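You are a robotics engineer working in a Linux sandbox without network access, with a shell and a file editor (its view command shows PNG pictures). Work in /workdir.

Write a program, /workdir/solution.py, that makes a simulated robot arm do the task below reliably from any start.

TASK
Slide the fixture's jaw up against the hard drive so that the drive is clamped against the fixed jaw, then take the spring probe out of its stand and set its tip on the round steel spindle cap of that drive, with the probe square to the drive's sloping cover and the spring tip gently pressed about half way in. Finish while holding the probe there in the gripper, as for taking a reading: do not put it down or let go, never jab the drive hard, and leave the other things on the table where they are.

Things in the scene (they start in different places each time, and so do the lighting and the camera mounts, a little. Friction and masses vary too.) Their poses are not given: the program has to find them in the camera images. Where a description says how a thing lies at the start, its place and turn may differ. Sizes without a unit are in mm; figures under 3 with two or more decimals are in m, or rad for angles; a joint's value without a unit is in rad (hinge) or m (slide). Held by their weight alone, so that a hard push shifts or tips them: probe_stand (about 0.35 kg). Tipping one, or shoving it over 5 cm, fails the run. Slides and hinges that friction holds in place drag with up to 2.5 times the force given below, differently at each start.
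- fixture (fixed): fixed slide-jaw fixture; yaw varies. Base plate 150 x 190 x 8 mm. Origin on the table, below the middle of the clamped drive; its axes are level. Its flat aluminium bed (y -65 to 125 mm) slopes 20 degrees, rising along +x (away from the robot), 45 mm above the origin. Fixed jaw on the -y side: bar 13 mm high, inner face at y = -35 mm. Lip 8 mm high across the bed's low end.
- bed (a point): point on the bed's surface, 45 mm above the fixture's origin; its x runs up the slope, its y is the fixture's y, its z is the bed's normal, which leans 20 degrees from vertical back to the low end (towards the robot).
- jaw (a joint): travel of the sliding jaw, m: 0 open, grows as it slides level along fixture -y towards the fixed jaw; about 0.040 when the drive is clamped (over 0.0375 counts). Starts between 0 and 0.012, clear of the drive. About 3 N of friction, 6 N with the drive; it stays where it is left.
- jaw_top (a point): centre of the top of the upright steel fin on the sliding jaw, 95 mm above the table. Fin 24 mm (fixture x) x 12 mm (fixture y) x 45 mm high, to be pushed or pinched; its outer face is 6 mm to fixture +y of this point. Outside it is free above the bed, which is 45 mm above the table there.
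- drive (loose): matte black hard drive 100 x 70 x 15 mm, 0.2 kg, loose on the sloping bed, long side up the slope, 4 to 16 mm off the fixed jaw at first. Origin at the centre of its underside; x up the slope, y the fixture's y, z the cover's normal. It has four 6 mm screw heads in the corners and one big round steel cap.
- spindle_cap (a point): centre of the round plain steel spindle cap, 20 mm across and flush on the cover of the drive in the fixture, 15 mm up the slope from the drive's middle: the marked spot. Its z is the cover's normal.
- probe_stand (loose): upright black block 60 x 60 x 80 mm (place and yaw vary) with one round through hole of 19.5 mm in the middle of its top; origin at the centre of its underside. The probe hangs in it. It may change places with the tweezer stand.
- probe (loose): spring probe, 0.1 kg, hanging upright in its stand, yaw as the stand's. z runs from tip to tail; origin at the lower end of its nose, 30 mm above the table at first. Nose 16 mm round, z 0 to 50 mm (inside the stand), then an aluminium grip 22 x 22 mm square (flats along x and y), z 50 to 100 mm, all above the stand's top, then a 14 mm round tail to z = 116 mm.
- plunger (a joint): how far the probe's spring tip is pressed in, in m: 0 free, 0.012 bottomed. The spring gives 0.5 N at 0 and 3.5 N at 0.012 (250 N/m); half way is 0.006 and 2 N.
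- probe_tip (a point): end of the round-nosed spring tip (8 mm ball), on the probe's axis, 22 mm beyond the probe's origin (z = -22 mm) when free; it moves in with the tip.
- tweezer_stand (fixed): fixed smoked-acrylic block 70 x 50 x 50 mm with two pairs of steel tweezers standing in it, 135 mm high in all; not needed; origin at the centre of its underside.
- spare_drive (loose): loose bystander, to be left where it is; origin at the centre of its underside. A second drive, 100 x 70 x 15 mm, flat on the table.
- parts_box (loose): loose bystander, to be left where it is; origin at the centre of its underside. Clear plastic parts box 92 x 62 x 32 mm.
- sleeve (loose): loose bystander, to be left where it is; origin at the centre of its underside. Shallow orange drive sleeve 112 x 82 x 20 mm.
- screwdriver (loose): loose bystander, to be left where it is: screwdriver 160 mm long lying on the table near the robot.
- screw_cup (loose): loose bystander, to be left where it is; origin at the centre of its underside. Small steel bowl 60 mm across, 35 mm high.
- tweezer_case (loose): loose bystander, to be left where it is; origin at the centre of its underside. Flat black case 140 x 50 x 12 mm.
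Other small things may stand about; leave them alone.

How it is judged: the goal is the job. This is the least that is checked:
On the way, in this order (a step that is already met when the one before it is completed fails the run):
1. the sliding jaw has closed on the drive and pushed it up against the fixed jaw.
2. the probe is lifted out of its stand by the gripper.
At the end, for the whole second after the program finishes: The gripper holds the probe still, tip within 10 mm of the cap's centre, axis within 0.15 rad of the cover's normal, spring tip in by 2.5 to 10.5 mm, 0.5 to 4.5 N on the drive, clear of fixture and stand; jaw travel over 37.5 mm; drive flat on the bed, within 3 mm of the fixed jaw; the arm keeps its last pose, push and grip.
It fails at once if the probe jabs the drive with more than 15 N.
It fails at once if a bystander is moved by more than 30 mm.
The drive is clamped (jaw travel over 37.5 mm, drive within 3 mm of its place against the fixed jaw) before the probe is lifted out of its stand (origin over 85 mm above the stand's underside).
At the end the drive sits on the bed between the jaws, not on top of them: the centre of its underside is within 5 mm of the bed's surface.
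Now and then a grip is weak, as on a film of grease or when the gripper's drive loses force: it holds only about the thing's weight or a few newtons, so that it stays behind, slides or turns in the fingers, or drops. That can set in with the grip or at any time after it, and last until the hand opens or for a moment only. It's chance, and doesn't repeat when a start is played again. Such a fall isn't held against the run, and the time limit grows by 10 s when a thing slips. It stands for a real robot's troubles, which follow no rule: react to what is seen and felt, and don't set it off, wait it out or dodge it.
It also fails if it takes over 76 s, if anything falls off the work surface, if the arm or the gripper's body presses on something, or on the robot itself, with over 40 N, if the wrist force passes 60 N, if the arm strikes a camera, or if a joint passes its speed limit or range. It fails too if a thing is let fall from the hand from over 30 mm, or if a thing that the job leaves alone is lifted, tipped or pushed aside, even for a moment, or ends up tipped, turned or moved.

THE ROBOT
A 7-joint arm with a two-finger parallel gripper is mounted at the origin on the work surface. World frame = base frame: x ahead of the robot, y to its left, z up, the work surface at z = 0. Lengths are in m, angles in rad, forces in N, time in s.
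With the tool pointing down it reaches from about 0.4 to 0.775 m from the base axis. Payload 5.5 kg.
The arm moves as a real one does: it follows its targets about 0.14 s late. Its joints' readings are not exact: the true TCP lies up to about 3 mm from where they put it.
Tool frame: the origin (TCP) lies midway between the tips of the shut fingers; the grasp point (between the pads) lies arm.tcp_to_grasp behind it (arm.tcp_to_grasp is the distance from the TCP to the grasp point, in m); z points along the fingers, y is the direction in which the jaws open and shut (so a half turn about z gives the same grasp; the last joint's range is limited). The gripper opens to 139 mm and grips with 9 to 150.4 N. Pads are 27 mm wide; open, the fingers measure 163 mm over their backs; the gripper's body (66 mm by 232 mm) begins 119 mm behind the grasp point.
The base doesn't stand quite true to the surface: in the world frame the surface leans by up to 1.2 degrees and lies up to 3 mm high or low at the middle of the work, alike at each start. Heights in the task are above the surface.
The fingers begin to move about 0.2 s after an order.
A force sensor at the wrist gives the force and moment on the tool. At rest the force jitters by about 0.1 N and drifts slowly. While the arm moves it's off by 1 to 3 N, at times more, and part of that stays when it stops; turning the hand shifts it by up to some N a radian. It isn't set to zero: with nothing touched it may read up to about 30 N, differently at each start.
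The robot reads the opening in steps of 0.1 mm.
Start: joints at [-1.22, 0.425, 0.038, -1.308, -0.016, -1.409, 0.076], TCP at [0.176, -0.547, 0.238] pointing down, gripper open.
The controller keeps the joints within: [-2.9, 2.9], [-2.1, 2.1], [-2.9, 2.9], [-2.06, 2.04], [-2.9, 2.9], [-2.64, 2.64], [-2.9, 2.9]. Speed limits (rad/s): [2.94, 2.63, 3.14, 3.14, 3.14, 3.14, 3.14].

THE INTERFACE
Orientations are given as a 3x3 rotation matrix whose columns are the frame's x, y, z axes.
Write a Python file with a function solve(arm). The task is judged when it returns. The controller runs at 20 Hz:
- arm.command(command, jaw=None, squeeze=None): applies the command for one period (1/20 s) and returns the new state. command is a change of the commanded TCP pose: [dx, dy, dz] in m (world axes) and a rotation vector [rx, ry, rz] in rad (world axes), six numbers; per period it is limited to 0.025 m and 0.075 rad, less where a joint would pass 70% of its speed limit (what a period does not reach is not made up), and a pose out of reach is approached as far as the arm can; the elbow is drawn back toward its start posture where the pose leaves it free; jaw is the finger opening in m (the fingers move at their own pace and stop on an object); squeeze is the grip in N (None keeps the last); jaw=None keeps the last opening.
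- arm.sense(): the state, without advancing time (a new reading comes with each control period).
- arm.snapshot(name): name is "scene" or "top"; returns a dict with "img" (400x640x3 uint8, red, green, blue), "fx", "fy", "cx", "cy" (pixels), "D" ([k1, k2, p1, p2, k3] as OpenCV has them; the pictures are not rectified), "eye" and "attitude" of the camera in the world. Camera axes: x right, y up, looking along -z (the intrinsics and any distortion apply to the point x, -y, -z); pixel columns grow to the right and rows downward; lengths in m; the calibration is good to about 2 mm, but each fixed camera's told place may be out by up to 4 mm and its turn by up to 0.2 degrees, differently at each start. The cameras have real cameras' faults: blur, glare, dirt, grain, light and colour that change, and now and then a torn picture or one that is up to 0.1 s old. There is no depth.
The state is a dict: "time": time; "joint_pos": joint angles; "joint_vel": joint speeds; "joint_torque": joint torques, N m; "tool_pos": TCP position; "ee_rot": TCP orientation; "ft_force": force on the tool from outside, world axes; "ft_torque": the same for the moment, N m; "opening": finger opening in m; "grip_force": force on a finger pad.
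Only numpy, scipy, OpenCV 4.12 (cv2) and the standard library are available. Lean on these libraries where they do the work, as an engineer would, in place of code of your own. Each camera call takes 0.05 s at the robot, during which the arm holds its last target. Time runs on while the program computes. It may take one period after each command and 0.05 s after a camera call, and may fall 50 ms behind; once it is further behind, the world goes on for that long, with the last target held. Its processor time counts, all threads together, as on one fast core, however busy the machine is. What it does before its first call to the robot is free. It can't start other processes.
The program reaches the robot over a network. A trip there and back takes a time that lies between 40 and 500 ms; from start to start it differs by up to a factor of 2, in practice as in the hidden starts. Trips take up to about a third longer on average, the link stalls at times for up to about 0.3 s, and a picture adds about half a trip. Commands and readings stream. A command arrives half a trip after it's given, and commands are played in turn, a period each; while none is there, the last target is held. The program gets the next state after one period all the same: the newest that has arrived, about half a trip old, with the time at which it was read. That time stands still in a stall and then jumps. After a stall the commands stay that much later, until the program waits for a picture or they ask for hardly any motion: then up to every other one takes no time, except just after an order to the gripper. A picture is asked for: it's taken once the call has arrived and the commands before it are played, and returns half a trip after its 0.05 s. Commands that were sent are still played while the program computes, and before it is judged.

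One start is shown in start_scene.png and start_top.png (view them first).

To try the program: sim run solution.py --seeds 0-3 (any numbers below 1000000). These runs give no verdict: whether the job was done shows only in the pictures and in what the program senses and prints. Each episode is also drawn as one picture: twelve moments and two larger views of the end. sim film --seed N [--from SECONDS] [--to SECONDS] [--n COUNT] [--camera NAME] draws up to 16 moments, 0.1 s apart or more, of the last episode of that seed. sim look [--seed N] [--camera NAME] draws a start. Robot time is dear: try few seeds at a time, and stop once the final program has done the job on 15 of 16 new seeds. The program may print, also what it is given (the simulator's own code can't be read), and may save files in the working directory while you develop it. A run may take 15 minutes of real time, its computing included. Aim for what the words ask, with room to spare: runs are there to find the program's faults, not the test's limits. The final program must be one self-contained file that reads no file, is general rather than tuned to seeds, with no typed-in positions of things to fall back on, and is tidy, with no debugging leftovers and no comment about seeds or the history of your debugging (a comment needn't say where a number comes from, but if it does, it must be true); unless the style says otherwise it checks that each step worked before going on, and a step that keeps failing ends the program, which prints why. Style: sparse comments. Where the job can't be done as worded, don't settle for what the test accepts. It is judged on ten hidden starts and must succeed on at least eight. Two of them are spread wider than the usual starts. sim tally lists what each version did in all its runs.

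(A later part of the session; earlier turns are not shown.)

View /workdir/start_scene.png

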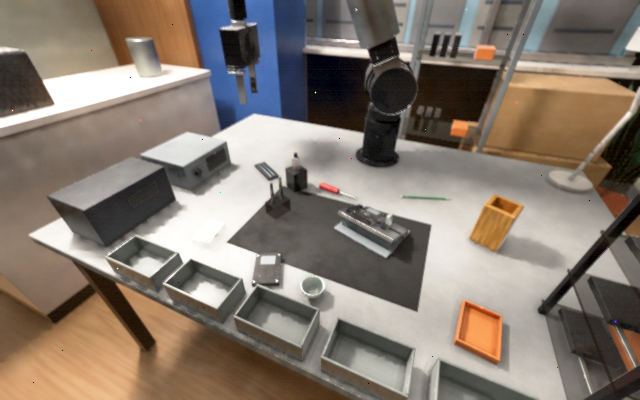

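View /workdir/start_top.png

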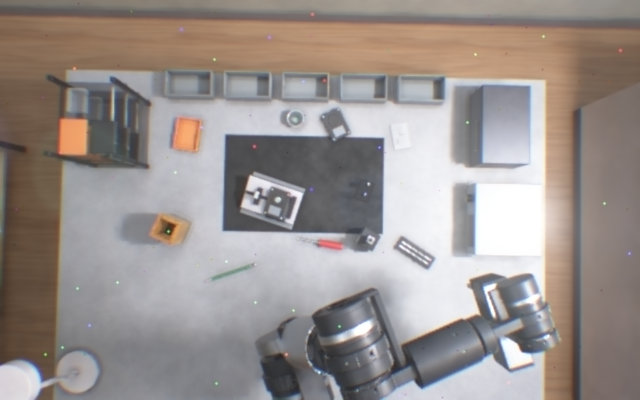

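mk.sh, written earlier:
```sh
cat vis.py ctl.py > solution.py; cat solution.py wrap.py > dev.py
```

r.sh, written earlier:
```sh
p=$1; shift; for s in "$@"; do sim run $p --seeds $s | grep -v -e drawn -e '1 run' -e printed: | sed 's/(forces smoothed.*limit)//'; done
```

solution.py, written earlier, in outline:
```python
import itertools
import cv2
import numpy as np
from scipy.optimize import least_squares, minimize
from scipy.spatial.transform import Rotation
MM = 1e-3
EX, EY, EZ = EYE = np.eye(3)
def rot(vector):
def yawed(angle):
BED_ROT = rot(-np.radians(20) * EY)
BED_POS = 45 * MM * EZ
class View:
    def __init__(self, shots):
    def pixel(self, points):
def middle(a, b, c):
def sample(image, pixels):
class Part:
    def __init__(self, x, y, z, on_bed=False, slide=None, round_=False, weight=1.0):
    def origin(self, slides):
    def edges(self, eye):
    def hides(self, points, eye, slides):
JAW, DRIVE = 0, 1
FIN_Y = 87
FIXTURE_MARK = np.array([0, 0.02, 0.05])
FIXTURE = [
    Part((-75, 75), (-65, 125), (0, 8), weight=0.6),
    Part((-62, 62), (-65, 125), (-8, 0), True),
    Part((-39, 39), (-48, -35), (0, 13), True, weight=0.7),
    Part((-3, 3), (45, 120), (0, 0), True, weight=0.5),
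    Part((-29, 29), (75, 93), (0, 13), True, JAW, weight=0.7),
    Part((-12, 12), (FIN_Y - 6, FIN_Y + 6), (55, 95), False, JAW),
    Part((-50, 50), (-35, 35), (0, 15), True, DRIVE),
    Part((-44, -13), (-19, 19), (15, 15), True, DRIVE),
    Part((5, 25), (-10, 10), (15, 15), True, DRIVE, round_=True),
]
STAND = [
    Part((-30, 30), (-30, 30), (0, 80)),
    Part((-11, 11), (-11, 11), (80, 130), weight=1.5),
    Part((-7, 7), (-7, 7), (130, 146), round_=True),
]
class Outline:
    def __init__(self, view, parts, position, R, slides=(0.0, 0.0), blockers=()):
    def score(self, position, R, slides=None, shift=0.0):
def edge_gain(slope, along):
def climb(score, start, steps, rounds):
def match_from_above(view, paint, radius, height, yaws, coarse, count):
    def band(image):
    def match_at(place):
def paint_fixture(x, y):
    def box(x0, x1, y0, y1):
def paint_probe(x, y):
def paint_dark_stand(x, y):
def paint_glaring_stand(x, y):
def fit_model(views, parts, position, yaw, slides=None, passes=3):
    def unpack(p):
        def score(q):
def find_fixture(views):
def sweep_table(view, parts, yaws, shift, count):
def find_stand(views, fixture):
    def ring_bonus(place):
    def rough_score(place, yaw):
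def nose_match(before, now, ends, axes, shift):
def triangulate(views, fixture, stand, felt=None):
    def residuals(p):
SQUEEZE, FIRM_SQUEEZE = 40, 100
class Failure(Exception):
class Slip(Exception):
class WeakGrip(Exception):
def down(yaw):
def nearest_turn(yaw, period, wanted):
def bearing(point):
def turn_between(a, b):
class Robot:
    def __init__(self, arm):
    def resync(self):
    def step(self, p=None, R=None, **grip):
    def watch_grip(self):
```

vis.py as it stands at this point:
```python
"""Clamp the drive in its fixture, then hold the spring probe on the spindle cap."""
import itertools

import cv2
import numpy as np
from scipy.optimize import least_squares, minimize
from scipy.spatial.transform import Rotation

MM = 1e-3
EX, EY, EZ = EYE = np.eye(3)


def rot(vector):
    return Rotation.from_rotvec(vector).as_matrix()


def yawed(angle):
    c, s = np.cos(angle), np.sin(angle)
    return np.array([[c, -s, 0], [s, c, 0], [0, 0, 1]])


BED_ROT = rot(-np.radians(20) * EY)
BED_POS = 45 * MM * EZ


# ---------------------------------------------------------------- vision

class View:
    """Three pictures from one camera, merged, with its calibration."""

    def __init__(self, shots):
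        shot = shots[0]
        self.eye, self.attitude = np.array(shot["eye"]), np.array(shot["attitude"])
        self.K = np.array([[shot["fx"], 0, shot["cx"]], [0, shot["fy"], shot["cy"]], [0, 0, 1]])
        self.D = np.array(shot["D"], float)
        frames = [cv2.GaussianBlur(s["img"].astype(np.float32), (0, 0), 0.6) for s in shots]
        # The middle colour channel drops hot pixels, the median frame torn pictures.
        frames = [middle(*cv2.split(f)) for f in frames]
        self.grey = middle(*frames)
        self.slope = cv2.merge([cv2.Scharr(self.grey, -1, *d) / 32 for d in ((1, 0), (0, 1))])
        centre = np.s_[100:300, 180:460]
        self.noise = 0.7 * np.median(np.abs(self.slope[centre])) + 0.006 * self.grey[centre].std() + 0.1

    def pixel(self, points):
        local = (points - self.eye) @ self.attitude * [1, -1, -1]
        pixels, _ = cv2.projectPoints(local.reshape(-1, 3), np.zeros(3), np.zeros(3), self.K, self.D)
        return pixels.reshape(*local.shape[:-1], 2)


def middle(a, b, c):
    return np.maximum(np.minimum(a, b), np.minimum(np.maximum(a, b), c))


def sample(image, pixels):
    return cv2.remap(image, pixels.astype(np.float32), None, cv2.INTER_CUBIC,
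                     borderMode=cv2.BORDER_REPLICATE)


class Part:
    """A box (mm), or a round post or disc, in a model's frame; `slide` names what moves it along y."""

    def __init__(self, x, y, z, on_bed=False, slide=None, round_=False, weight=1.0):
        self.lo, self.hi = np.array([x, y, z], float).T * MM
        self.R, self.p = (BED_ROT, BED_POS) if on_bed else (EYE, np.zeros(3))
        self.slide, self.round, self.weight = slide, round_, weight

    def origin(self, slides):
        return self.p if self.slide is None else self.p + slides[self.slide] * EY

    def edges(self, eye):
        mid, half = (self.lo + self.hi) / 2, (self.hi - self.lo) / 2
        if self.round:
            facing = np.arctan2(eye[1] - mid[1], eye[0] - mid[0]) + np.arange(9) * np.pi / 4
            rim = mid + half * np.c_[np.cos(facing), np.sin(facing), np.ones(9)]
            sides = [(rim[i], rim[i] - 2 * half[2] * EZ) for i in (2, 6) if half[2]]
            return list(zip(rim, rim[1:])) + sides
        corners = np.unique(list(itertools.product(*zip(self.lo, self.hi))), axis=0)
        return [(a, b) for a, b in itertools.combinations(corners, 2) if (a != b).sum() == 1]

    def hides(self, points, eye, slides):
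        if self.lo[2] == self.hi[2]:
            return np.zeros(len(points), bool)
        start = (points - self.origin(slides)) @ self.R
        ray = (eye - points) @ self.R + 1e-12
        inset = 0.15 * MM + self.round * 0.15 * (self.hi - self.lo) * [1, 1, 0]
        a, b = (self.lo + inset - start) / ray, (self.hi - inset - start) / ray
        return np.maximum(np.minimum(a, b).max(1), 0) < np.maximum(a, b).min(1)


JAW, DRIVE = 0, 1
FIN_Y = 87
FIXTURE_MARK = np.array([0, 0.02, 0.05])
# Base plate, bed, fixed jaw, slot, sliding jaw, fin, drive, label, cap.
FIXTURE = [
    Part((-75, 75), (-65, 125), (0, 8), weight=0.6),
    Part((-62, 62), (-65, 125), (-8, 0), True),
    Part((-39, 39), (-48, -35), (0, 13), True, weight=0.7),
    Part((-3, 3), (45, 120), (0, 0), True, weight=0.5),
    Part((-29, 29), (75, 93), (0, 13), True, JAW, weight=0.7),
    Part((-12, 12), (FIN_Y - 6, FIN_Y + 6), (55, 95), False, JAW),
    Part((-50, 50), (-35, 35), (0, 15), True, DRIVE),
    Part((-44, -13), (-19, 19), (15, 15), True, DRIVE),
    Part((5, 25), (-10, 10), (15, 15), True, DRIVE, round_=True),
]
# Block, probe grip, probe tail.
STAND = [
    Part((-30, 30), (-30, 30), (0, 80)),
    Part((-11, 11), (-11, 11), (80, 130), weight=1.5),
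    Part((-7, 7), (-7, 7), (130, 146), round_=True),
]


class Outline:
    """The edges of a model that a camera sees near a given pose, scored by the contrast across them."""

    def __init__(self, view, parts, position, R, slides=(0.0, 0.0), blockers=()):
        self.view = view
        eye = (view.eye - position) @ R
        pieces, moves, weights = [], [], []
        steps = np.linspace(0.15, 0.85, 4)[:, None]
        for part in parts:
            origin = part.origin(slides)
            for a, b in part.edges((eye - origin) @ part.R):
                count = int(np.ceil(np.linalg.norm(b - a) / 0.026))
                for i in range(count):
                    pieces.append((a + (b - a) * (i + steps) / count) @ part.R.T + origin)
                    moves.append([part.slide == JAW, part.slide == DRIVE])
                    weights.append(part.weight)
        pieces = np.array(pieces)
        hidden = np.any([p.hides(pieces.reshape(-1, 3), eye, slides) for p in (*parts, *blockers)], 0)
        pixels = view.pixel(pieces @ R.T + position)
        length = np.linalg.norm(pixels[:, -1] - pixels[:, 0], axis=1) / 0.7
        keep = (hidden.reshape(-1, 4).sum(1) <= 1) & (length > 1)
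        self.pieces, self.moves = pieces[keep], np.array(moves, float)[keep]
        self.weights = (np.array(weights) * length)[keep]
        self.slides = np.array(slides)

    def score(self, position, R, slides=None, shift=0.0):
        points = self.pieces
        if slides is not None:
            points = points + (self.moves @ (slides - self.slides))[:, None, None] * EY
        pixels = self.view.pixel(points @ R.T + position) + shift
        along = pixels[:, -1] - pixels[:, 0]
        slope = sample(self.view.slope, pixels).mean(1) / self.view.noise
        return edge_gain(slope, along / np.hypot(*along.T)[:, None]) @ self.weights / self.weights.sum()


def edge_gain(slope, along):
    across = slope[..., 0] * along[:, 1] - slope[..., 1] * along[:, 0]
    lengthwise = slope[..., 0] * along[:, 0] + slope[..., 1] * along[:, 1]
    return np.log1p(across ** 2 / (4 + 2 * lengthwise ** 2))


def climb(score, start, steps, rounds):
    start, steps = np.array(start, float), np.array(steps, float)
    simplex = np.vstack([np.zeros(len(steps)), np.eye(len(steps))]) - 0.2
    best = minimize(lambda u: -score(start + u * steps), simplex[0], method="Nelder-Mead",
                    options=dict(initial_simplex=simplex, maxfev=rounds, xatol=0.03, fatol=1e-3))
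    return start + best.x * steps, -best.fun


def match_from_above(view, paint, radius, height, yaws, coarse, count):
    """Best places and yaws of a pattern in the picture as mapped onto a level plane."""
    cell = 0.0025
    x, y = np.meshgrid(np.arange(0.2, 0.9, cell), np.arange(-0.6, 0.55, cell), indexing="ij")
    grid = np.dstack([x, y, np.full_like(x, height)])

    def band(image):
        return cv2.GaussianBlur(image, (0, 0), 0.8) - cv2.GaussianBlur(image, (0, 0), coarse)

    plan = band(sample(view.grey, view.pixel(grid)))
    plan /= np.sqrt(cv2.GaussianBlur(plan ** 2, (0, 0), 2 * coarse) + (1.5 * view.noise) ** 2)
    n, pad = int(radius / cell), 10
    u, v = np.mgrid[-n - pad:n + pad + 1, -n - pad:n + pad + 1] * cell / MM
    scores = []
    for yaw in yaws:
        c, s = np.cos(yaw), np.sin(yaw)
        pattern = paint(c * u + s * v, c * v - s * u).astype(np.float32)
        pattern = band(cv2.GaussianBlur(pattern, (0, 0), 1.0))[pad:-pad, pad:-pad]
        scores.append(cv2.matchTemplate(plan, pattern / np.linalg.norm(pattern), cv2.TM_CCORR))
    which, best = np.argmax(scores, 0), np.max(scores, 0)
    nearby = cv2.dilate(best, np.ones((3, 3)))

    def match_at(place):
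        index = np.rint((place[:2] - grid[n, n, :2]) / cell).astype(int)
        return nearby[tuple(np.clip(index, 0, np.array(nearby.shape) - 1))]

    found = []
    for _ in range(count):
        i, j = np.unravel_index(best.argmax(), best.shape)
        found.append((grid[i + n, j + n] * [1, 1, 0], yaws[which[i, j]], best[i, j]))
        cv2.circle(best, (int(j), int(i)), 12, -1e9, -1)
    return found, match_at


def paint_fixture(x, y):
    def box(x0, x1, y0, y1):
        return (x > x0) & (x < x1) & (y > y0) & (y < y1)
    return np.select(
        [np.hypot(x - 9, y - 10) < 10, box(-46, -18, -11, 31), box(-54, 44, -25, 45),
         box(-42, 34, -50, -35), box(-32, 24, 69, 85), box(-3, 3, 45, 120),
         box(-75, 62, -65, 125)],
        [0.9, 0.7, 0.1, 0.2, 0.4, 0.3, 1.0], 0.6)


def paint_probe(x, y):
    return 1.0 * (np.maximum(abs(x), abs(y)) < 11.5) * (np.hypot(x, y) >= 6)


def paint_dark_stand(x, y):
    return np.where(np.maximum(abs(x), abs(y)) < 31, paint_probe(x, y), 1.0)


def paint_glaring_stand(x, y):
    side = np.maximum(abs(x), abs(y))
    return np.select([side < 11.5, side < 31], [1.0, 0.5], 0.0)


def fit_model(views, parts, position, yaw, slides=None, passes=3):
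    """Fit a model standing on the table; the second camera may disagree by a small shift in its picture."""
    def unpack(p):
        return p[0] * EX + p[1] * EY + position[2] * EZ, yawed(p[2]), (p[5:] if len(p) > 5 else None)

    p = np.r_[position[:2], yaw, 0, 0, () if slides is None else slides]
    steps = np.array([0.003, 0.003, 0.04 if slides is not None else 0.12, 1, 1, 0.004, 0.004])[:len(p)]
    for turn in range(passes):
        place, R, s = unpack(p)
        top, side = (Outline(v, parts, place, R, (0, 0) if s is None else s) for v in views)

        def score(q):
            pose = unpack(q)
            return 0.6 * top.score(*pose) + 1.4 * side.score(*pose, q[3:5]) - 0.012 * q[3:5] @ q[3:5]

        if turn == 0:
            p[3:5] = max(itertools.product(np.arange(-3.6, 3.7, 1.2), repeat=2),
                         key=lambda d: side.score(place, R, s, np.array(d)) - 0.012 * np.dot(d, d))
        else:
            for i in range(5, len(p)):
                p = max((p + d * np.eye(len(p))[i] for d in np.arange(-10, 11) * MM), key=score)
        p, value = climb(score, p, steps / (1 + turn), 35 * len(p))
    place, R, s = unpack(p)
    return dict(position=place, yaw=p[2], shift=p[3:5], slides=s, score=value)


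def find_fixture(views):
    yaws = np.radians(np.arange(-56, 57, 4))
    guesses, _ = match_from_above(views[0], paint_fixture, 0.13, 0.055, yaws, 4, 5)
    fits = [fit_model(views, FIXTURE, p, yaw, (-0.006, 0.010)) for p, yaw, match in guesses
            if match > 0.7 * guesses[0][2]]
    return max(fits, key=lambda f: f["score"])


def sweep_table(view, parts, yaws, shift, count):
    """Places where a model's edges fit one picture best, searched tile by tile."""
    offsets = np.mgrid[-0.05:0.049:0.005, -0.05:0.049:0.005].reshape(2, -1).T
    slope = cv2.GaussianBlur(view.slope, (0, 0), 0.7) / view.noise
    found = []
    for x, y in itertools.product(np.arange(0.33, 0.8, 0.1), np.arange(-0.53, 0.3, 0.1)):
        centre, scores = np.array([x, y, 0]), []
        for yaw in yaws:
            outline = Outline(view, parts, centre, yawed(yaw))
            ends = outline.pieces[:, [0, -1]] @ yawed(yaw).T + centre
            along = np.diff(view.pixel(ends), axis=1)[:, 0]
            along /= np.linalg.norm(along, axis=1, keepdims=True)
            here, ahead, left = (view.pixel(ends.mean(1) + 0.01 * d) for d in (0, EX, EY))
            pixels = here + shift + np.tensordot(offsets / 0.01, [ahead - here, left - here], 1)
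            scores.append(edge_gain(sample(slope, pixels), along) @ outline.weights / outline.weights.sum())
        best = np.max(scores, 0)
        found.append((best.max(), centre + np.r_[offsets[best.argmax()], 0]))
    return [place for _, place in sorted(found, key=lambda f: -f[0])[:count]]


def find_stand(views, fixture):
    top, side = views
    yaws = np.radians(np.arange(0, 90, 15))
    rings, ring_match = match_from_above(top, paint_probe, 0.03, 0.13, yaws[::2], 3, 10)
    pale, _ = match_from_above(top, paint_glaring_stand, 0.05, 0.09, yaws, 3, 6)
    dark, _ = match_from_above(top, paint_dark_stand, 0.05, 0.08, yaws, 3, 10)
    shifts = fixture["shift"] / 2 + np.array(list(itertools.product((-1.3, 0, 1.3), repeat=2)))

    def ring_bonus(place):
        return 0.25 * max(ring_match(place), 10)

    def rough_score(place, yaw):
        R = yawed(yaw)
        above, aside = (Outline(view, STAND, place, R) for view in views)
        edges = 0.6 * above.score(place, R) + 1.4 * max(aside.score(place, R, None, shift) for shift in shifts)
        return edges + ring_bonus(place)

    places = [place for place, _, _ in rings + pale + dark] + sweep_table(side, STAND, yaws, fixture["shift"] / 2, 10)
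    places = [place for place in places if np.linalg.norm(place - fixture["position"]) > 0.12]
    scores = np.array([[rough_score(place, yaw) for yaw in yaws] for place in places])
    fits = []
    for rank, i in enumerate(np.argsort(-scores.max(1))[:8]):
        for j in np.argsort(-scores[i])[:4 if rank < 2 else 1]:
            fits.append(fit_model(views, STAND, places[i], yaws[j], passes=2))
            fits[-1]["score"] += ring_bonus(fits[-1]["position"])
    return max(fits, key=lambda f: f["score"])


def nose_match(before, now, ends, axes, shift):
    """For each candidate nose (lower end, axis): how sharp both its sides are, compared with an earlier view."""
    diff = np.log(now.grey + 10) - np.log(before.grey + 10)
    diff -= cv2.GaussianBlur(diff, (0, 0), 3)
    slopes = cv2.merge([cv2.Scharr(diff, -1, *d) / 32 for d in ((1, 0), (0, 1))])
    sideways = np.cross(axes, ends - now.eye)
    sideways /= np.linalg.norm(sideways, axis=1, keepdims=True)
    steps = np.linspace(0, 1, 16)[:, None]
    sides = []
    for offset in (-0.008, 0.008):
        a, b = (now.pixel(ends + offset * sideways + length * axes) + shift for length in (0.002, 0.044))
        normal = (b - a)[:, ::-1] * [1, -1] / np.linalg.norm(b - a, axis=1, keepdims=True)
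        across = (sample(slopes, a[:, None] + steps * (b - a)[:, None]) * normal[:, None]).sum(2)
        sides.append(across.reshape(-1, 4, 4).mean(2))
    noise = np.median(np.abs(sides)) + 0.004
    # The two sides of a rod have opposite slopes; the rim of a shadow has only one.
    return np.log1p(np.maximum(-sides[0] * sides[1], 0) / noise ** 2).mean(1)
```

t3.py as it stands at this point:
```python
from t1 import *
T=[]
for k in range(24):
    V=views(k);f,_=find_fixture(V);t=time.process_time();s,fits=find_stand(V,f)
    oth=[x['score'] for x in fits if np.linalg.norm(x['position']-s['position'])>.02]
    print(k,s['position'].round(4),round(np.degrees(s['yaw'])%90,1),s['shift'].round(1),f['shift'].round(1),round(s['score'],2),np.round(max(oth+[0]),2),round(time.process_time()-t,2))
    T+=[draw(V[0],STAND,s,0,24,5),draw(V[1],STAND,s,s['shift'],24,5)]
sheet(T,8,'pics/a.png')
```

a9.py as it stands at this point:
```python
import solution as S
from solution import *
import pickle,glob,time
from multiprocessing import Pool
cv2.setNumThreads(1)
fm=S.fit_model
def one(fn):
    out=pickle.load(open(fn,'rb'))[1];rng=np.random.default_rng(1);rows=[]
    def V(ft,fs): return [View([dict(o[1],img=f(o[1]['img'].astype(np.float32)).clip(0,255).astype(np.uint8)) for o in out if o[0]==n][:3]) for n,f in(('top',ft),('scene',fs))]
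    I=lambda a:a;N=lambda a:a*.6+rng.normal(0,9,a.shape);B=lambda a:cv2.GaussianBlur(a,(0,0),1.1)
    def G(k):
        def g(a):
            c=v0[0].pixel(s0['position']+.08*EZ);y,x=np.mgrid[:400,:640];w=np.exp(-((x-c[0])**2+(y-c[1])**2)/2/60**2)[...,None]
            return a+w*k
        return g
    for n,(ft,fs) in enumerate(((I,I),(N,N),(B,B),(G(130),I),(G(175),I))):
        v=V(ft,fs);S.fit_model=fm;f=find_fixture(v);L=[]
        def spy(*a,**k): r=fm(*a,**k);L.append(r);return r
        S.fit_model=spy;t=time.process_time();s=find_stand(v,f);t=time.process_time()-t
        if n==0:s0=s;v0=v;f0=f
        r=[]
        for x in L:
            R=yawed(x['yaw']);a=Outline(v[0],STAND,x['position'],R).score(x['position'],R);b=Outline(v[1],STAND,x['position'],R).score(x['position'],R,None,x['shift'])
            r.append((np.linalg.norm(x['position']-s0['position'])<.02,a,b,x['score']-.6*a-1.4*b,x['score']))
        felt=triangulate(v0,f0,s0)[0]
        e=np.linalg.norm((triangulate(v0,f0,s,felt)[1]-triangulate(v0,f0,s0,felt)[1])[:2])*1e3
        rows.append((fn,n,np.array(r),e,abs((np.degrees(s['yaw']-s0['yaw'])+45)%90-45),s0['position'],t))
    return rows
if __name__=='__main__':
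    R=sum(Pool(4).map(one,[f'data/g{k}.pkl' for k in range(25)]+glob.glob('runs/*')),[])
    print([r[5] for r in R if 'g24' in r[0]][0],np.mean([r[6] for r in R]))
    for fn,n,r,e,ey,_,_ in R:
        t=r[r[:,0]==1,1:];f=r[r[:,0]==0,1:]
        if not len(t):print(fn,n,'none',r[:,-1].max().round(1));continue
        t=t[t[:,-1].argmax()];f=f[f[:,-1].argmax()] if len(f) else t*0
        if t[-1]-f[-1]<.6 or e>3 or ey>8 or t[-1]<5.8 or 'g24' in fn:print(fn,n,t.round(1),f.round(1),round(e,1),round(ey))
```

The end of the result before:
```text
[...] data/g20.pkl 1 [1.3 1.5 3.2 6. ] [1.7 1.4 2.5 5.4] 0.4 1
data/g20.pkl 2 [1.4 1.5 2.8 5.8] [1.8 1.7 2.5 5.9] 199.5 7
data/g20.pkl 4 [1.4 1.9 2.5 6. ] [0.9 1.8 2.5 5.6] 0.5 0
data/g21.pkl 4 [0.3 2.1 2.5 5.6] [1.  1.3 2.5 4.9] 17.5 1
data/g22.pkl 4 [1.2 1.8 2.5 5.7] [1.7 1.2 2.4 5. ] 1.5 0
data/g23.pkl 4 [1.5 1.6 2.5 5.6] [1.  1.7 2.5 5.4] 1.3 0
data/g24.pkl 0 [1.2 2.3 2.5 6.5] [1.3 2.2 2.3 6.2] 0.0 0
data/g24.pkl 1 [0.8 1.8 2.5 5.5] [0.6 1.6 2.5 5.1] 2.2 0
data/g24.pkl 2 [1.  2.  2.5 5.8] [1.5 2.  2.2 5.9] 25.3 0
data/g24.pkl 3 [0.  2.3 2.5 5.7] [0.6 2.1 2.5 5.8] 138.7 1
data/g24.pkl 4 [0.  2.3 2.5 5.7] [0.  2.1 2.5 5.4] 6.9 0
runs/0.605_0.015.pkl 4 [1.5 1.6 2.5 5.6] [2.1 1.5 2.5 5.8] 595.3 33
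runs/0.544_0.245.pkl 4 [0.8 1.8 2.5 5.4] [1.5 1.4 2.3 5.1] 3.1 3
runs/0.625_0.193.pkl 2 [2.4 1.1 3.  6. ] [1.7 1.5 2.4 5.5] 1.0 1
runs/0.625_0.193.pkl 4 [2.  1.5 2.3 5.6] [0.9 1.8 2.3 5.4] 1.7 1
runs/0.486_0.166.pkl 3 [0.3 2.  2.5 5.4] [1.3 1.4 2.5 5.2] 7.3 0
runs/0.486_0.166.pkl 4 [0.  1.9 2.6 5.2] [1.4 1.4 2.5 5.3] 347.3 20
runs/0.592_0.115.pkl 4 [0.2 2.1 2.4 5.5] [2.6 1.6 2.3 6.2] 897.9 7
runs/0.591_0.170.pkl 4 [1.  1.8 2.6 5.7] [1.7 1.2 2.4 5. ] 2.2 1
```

```bash
cd /workdir; python3 - <<'E'
s=open('vis.py').read()
def rep(a,b):
    global s
    assert a in s,a
    s=s.replace(a,b)
rep("slides=None, passes=3):","slides=None, passes=3, likely_shift=(0, 0), firmness=0.012):")
rep('''    p = np.r_[position[:2], yaw, 0, 0,''','''    def cost(shift):
        return firmness * np.sum(np.subtract(shift, likely_shift) ** 2)

    p = np.r_[position[:2], yaw, 0, 0,''')
rep("- 0.012 * q[3:5] @ q[3:5]","- cost(q[3:5])")
rep("- 0.012 * np.dot(d, d))","- cost(d))")
a=s.index("def find_stand");b=s.index("def nose_match")
s=s[:a]+'''def block_paleness(view, place, shift):
    """Brightness of the stand's sides, from 0 for the darkest thing nearby to 1 for the brightest."""
    across = np.cross(EZ, view.eye - place)
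    across /= np.linalg.norm(across)
    u, z = np.mgrid[-0.024:0.025:0.006, 0:0.05:0.006]
    sides = sample(view.grey, view.pixel(place + u[..., None] * across + z[..., None] * EZ) + shift)
    around = cv2.getRectSubPix(view.grey, (90, 90), tuple(view.pixel(place + 0.04 * EZ)))
    dark, bright = np.percentile(around, (2, 98))
    return (np.percentile(sides, 75) - dark) / (bright - dark + 1)


def find_stand(views, fixture):
    top, side = views
    yaws = np.radians(np.arange(0, 90, 15))
    shift = 0.7 * fixture["shift"]
    shifts = shift + np.array(list(itertools.product((-1.3, 0, 1.3), repeat=2)))
    rings, ring_match = match_from_above(top, paint_probe, 0.03, 0.13, yaws[::2], 3, 10)
    pale, _ = match_from_above(top, paint_glaring_stand, 0.05, 0.09, yaws, 3, 6)
    dark, _ = match_from_above(top, paint_dark_stand, 0.05, 0.08, yaws, 3, 10)
    places = [place for place, _, _ in rings + pale + dark] + sweep_table(side, STAND, yaws, shift, 10)
    places = [place for place in places
              if np.linalg.norm(place - fixture["position"]) > 0.12 and 0.36 < np.linalg.norm(place) < 0.82]

    def looks(place):
        return 0.25 * max(ring_match(place), 10) - 3 * max(block_paleness(side, place, shift) - 0.15, 0)

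    def edges(place, yaw):
        R = yawed(yaw)
        above, aside = (Outline(view, STAND, place, R) for view in views)
        return 0.6 * above.score(place, R) + 1.4 * max(aside.score(place, R, None, d) for d in shifts)

    scores = np.array([np.array([edges(place, yaw) for yaw in yaws]) + looks(place) for place in places])
    fits = []
    for rank, i in enumerate(np.argsort(-scores.max(1))[:8]):
        for j in np.argsort(-scores[i])[:4 if rank < 2 else 1]:
            fits.append(fit_model(views, STAND, places[i], yaws[j], passes=2, likely_shift=shift, firmness=0.025))
            fits[-1]["score"] += looks(fits[-1]["position"])
    return max(fits, key=lambda f: f["score"])


'''+s[b:]
open('vis.py','w').write(s)
E
sh mk.sh; sed -i "s/or t\[-1\]<5.8 or/or t[-1]<5.2 or/; s/^    for fn,n,r,e,ey,_,_ in R:/    print(np.sort([r[2][:,-1].max() for r in R if r[1]==0]).round(1))\n&/" a9.py; OMP_NUM_THREADS=1 python3 a9.py
python3 - <<'E'
from solution import *
import pickle,t1
s,out=pickle.load(open('data/g24.pkl','rb'));V=[View([o for m,o in out if m==n]) for n in('top','scene')]
f=find_fixture(V);st=find_stand(V,f);print(st,f);cv2.imwrite('pics/a.png',np.hstack([t1.draw(V[0],STAND,st,0,24,10),t1.draw(V[1],STAND,st,st['shift'],24,10)]))
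E
```

View /workdir/pics/a.png

```text
[ 0.46592602 -0.38008577  0.        ] 1.3207670748400002
[6.5 6.6 6.7 7.  7.4 7.4 7.4 7.4 7.5 7.6 7.8 7.8 7.8 7.9 8.  8.  8.  8.1
 8.1 8.1 8.1 8.1 8.3 8.3 8.5 8.5 8.5 8.6 8.7 8.7 8.7 8.7 8.8 8.8 8.9]
data/g0.pkl 4 [0.  2.  2.5 5.3] [1.9 1.4 2.4 5.5] 871.1 41
data/g1.pkl 4 [2.  1.5 2.4 5.7] [1.4 1.1 3.  5.3] 1.8 1
data/g3.pkl 4 [0.2 2.4 2.5 6. ] [2.2 1.7 2.3 6. ] 855.2 15
data/g4.pkl 4 [1.2 1.7 2.5 5.6] [1.4 1.6 2.4 5.5] 0.5 0
data/g5.pkl 4 [0.6 1.4 2.5 4.9] [1.3 1.5 1.8 4.7] 2.4 0
data/g6.pkl 4 [1.1 1.7 2.5 5.6] [1.5 1.2 2.5 5.1] 2.2 2
data/g7.pkl 4 [0.6 1.6 2.5 5.1] [2.4 1.4 1.9 5.3] 685.0 7
data/g9.pkl 3 [0.2 2.1 2.5 5.5] [2.  1.3 2.  5.1] 2.8 0
data/g9.pkl 4 [0.  2.1 2.5 5.4] [2.1 1.3 2.  5.1] 7.3 0
data/g10.pkl 4 [0.1 1.9 2.6 5.3] [2.4 1.7 2.4 6.1] 806.9 26
data/g11.pkl 3 [0.  2.2 2.5 5.6] [1.5 1.3 2.5 5.2] 5.2 0
data/g11.pkl 4 [0.  2.2 2.5 5.6] [1.3 1.3 2.5 5.1] 6.7 0
data/g12.pkl 3 [1.4 1.8 2.3 5.7] [0.6 1.8 2.5 5.4] 0.8 0
data/g12.pkl 4 [0.2 1.8 2.4 5.1] [0.1 1.8 2.5 5.1] 23.7 0
data/g13.pkl 4 [0.5 2.1 2.8 6.1] [2.4 1.7 2.1 5.9] 2.3 1
data/g14.pkl 2 [1.6 1.5 2.5 5.5] [0.1 0.9 2.5 3.8] 3.1 0
data/g14.pkl 4 [0.5 1.7 2.5 5.2] [1.4 0.6 2.2 4. ] 3.0 1
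data/g15.pkl 4 [0.8 2.1 2.5 5.8] [0.8 1.6 2.6 5.3] 0.7 1
data/g17.pkl 4 [0.2 2.1 2.5 5.6] [2.6 1.6 2.4 6.2] 899.9 8
data/g18.pkl 4 [0.8 2.3 2.5 6.2] [0.8 1.9 2.7 5.8] 3.8 0
data/g21.pkl 4 [0.3 2.1 2.5 5.6] [0.6 1.4 2.6 4.9] 16.6 0
data/g24.pkl 0 [1.2 2.3 2.5 6.5] [1.2 2.1 2.5 6.2] 0.0 0
data/g24.pkl 1 [0.8 1.8 2.5 5.5] [0.6 1.6 2.5 5.1] 1.9 1
data/g24.pkl 2 [1.  2.  2.5 5.8] [1.  2.  2.3 5.6] 3.6 1
data/g24.pkl 3 [0.  2.3 2.5 5.7] [0.6 2.1 2.5 5.8] 141.5 1
data/g24.pkl 4 [0.  2.3 2.5 5.7] [0.  2.1 2.5 5.4] 6.2 0
runs/0.605_0.015.pkl 4 [1.5 1.6 2.5 5.6] [2.  1.5 2.5 5.8] 593.8 33
runs/0.544_0.245.pkl 3 [1.5 1.6 2.5 5.7] [0.6 1.8 2.5 5.4] 1.4 1
runs/0.544_0.245.pkl 4 [0.4 1.4 2.4 4.7] [0.1 1.8 2.5 5.1] 23.9 5
runs/0.625_0.193.pkl 4 [2.  1.5 2.4 5.7] [1.5 1.7 2.3 5.6] 2.1 1
runs/0.486_0.166.pkl 2 [1.6 1.4 3.8 6.8] [1.3 1.3 2.2 4.7] 3.2 1
runs/0.486_0.166.pkl 3 [0.3 1.9 2.5 5.4] [1.3 1.4 2.3 5. ] 4.6 0
runs/0.486_0.166.pkl 4 [0.  2.  2.5 5.2] [1.3 1.4 2.3 5.1] 8.0 0
runs/0.592_0.115.pkl 4 [0.2 2.1 2.5 5.6] [2.6 1.6 2.4 6.2] 899.7 8
{'position': array([ 0.46592602, -0.38008577,  0.        ]), 'yaw': np.float64(1.0673990203686965), 'shift': array([ 0.03255902, -0.17866563]), 'slides': None, 'score': np.float64(6.46944259000494)} {'position': array([0.59274175, 0.12092213, 0.        ]), 'yaw': np.float64(0.1073073125101326), 'shift': array([-0.23776631,  0.18596962]), 'slides': array([-0.00398135,  0.01050163]), 'score': np.float64(6.292805398523496)}
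```

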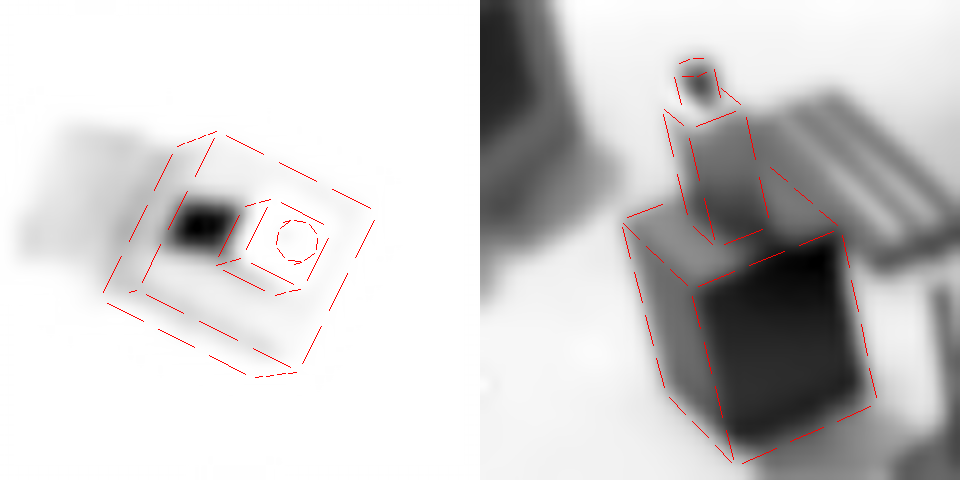

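```bash
cd /workdir; python3 - <<'E'
s=open('vis.py').read()
a='''    places = [place for place in places
              if np.linalg.norm(place - fixture["position"]) > 0.12 and 0.36 < np.linalg.norm(place) < 0.82]
'''
assert a in s
s=s.replace(a,'''    places = [place for place in places if in_work_area(place) and np.linalg.norm(place - fixture["position"]) > 0.12]
''').replace("def block_paleness",'''def in_work_area(place):
    return 0.36 < np.linalg.norm(place) < 0.82 and place[1] < 0.3


def block_paleness''')
open('vis.py','w').write(s)
E
sh mk.sh; OMP_NUM_THREADS=1 python3 a9.py | awk '$(NF-1)>10'; md5sum solution.py; sh r.sh solution.py 3007 $(seq 4000 4007)
```

```text
[ 0.46592602 -0.38008577  0.        ] 1.305346912217143
data/g12.pkl 4 [0.2 1.8 2.4 5.1] [0.1 1.8 2.5 5.1] 23.7 0
data/g17.pkl 4 [0.2 2.1 2.5 5.6] [0.9 1.9 2.4 5.7] 679.5 30
data/g21.pkl 4 [0.3 2.1 2.5 5.6] [0.6 1.4 2.6 4.9] 16.6 0
data/g24.pkl 3 [0.  2.3 2.5 5.7] [0.6 2.1 2.5 5.8] 141.5 1
runs/0.544_0.245.pkl 4 [0.4 1.4 2.4 4.7] [0.1 1.8 2.5 5.1] 23.9 5
runs/0.592_0.115.pkl 4 [0.2 2.1 2.5 5.6] [0.9 1.9 2.4 5.7] 678.5 31
946eaa3d2512534bbf02672267a06b01  solution.py
seed 3007: ran (45.24 s, 2.1 s of it while the program computed)
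  peaks : {'wrist_N': 23.98, 'joint_speed': 0.38}
    jaw stopped -2.2 mm from where expected, under 21.8 N
    holding the probe on the cap: 1.92 N, tip about 5.7 mm in, hand 0.4 mm off its line
seed 4000: ran (45.5 s, 2.23 s of it while the program computed)
  peaks : {'wrist_N': 23.52, 'joint_speed': 0.65}
    jaw stopped +1.7 mm from where expected, under 22.1 N
    holding the probe on the cap: 1.98 N, tip about 5.9 mm in, hand 0.4 mm off its line
seed 4001: ran (45.79 s, 2.18 s of it while the program computed)
  peaks : {'wrist_N': 25.69, 'joint_speed': 0.37}
    jaw stopped -2.0 mm from where expected, under 21.9 N
    the grip is weak: taking hold again
    holding the probe on the cap: 1.98 N, tip about 5.9 mm in, hand 0.4 mm off its line
seed 4002: ran (46.37 s, 2.19 s of it while the program computed)
  peaks : {'wrist_N': 22.86, 'joint_speed': 0.7}
    jaw stopped +4.3 mm from where expected, under 22.2 N
    holding the probe on the cap: 2.05 N, tip about 6.2 mm in, hand 0.6 mm off its line
seed 4003: ran (46.57 s, 2.23 s of it while the program computed)
  peaks : {'wrist_N': 25.03, 'joint_speed': 0.37}
    jaw stopped -1.8 mm from where expected, under 22.0 N
    the grip is weak: taking hold again
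    holding the probe on the cap: 1.92 N, tip about 5.7 mm in, hand 0.4 mm off its line
seed 4004: ran (43.38 s, 2.2 s of it while the program computed)
  peaks : {'wrist_N': 22.59, 'joint_speed': 0.37}
    jaw stopped -3.0 mm from where expected, under 21.7 N
    holding the probe on the cap: 2.03 N, tip about 6.1 mm in, hand 0.4 mm off its line
seed 4005: ran (42.95 s, 2.2 s of it while the program computed)
  peaks : {'wrist_N': 27.26, 'joint_speed': 0.38}
    jaw stopped +0.7 mm from where expected, under 22.0 N
    holding the probe on the cap: 1.84 N, tip about 5.4 mm in, hand 0.3 mm off its line
seed 4006: ran (40.01 s, 2.2 s of it while the program computed)
  peaks : {'wrist_N': 22.85, 'joint_speed': 0.37}
    jaw stopped -0.9 mm from where expected, under 22.1 N
    holding the probe on the cap: 2.13 N, tip about 6.5 mm in, hand 0.4 mm off its line
seed 4007: ran (43.29 s, 2.24 s of it while the program computed)
  peaks : {'wrist_N': 25.07, 'joint_speed': 0.37}
    jaw stopped +2.6 mm from where expected, under 22.0 N
    holding the probe on the cap: 1.83 N, tip about 5.3 mm in, hand 0.4 mm off its line
```

```bash
cd /workdir; sh r.sh solution.py $(seq 4008 4015); sim tally | tail -8; python3 - <<'E'
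import cv2,glob,numpy as np
T=[]
for s in range(4000,4016):
    im=cv2.imread(glob.glob(f'pics/film_*_{s}.png')[0])[675:,600:]
    t=cv2.resize(im[170:330,220:460],None,fx=2,fy=2,interpolation=cv2.INTER_CUBIC);cv2.putText(t,str(s),(5,20),0,.7,(0,0,255),2);T.append(t)
cv2.imwrite('pics/a.png',np.vstack([np.hstack(T[i:i+4]) for i in range(0,16,4)]))
E
```

View /workdir/pics/a.png

```text
seed 4008: ran (48.8 s, 2.09 s of it while the program computed)
  peaks : {'wrist_N': 23.72, 'joint_speed': 0.38}
    jaw stopped +1.2 mm from where expected, under 22.0 N
    the grip is weak: taking hold again
    holding the probe on the cap: 2.20 N, tip about 6.8 mm in, hand 0.4 mm off its line
seed 4009: ran (41.72 s, 2.22 s of it while the program computed)
  peaks : {'wrist_N': 23.65, 'joint_speed': 0.39}
    jaw stopped -0.6 mm from where expected, under 21.9 N
    holding the probe on the cap: 1.93 N, tip about 5.7 mm in, hand 0.4 mm off its line
seed 4010: ran (39.43 s, 2.15 s of it while the program computed)
  peaks : {'wrist_N': 27.15, 'joint_speed': 0.38}
    jaw stopped -1.3 mm from where expected, under 21.4 N
    holding the probe on the cap: 2.15 N, tip about 6.6 mm in, hand 0.4 mm off its line
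seed 4011: ran (48.72 s, 2.38 s of it while the program computed)
  peaks : {'wrist_N': 23.8, 'joint_speed': 0.56}
    jaw stopped -0.2 mm from where expected, under 21.8 N
    holding the probe on the cap: 1.82 N, tip about 5.3 mm in, hand 0.3 mm off its line
seed 4012: ran (45.11 s, 2.23 s of it while the program computed)
  peaks : {'wrist_N': 23.58, 'joint_speed': 0.37}
    jaw stopped -0.4 mm from where expected, under 22.3 N
    holding the probe on the cap: 2.14 N, tip about 6.6 mm in, hand 0.4 mm off its line
seed 4013: ran (42.41 s, 2.1 s of it while the program computed)
  peaks : {'wrist_N': 24.7, 'joint_speed': 0.38}
    jaw stopped +2.5 mm from where expected, under 21.7 N
    holding the probe on the cap: 1.83 N, tip about 5.3 mm in, hand 0.4 mm off its line
seed 4014: ran (42.33 s, 2.18 s of it while the program computed)
  peaks : {'wrist_N': 22.55, 'joint_speed': 0.38}
    jaw stopped +3.2 mm from where expected, under 21.9 N
    holding the probe on the cap: 1.76 N, tip about 5.1 mm in, hand 0.3 mm off its line
seed 4015: ran (44.74 s, 2.2 s of it while the program computed)
  peaks : {'wrist_N': 26.49, 'joint_speed': 0.38}
    jaw stopped -1.6 mm from where expected, under 21.3 N
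    holding the probe on the cap: 2.08 N, tip about 6.3 mm in, hand 0.4 mm off its line
version 7, reach.py: 1 runs, on seeds 15; peak wrist force 3 N, highest fall 0 mm, largest shift of a thing to be left alone 0 mm
version 8, fault.py: 3 runs, on seeds 12,17,19; peak wrist force 27 N, highest fall 4 mm, largest shift of a thing to be left alone 0 mm
version 9, solution.py: 8 runs, on seeds 2000-2007; peak wrist force 26 N, highest fall 0 mm, largest shift of a thing to be left alone 0 mm
version 10, dev.py: 1 runs, on seeds 2002; peak wrist force 24 N, highest fall 0 mm, largest shift of a thing to be left alone 0 mm
version 11, dev.py: 1 runs, on seeds 2002; peak wrist force 24 N, highest fall 0 mm, largest shift of a thing to be left alone 0 mm
version 12, fault.py: 2 runs, on seeds 1,22; peak wrist force 26 N, highest fall 0 mm, largest shift of a thing to be left alone 0 mm
version 13, solution.py: 8 runs, on seeds 3000-3007; peak wrist force 25 N, highest fall 0 mm, largest shift of a thing to be left alone 0 mm
version 14, solution.py as it stands: 17 runs, on seeds 3007,4000-4015; peak wrist force 27 N, highest fall 0 mm, largest shift of a thing to be left alone 0 mm
```

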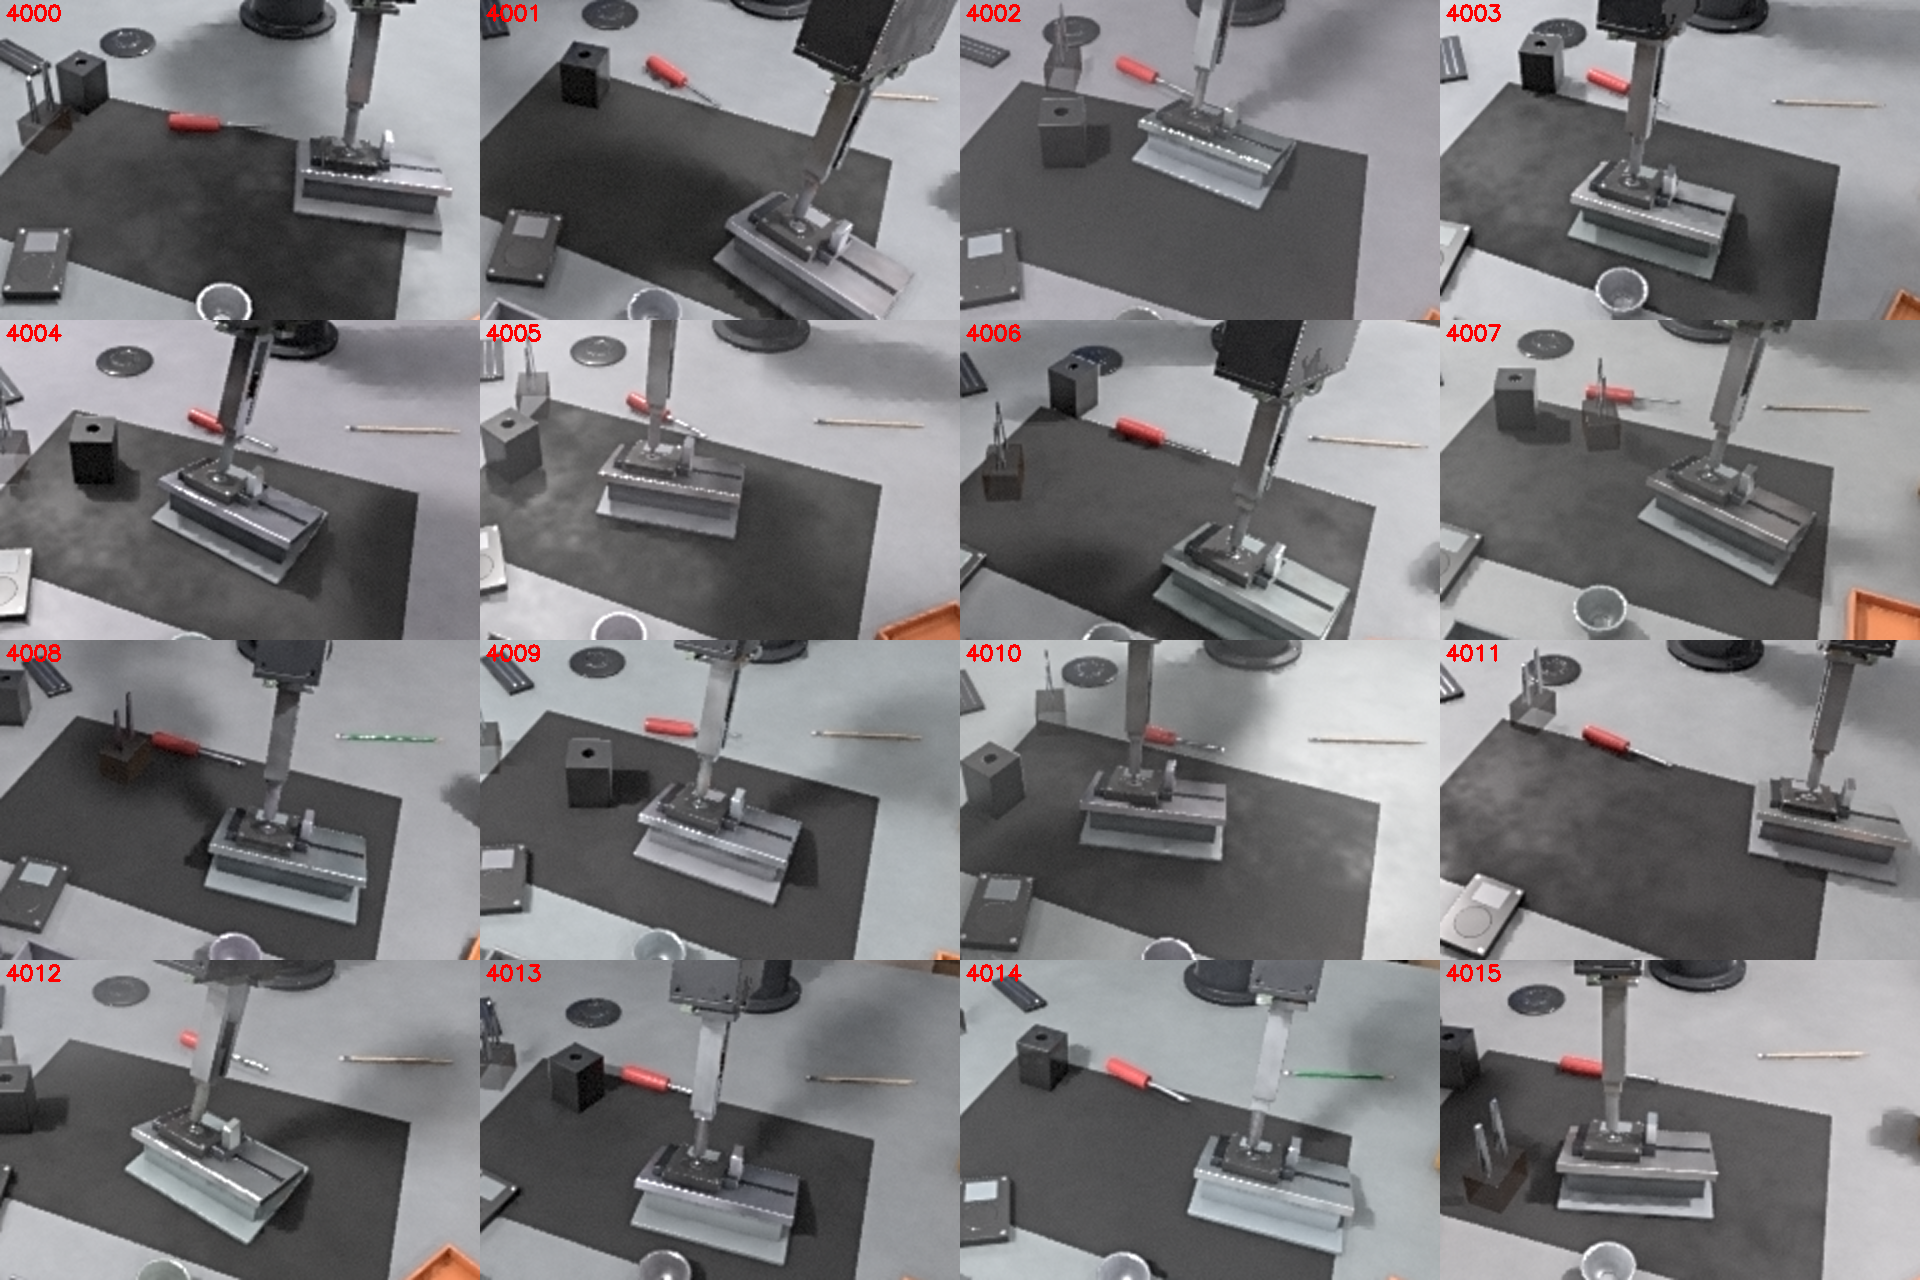

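```bash
cd /workdir; sim tally | head -7; md5sum solution.py; grep -n "open(\|import \|seed" solution.py | head -20
```

```text
versions 1-2: 25 runs
version 3, e1.py: 1 runs, on seeds 14; peak wrist force 50 N, highest fall 0 mm, largest shift of a thing to be left alone 0 mm
version 4, dev.py: 11 runs, on seeds 0-2,5,9,11,14,17-18,20-21; peak wrist force 27 N, highest fall 0 mm, largest shift of a thing to be left alone 0 mm
version 5, dev.py: 8 runs, on seeds 100-107; peak wrist force 28 N, highest fall 0 mm, largest shift of a thing to be left alone 0 mm
version 6, fault.py: 5 runs, on seeds 3,101-102,105,107; peak wrist force 26 N, highest fall 118 mm, largest shift of a thing to be left alone 0 mm
version 7, reach.py: 1 runs, on seeds 15; peak wrist force 3 N, highest fall 0 mm, largest shift of a thing to be left alone 0 mm
version 8, fault.py: 3 runs, on seeds 12,17,19; peak wrist force 27 N, highest fall 4 mm, largest shift of a thing to be left alone 0 mm
946eaa3d2512534bbf02672267a06b01  solution.py
2:import itertools
4:import cv2
5:import numpy as np
6:from scipy.optimize import least_squares, minimize
7:from scipy.spatial.transform import Rotation
473:    def open(self, width):
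549:                robot.open(robot.state["opening"] + 0.02)
551:        robot.open(0.06)
563:        robot.open(0.05)
616:            robot.open(0.045)
623:        robot.open(0.055)
```

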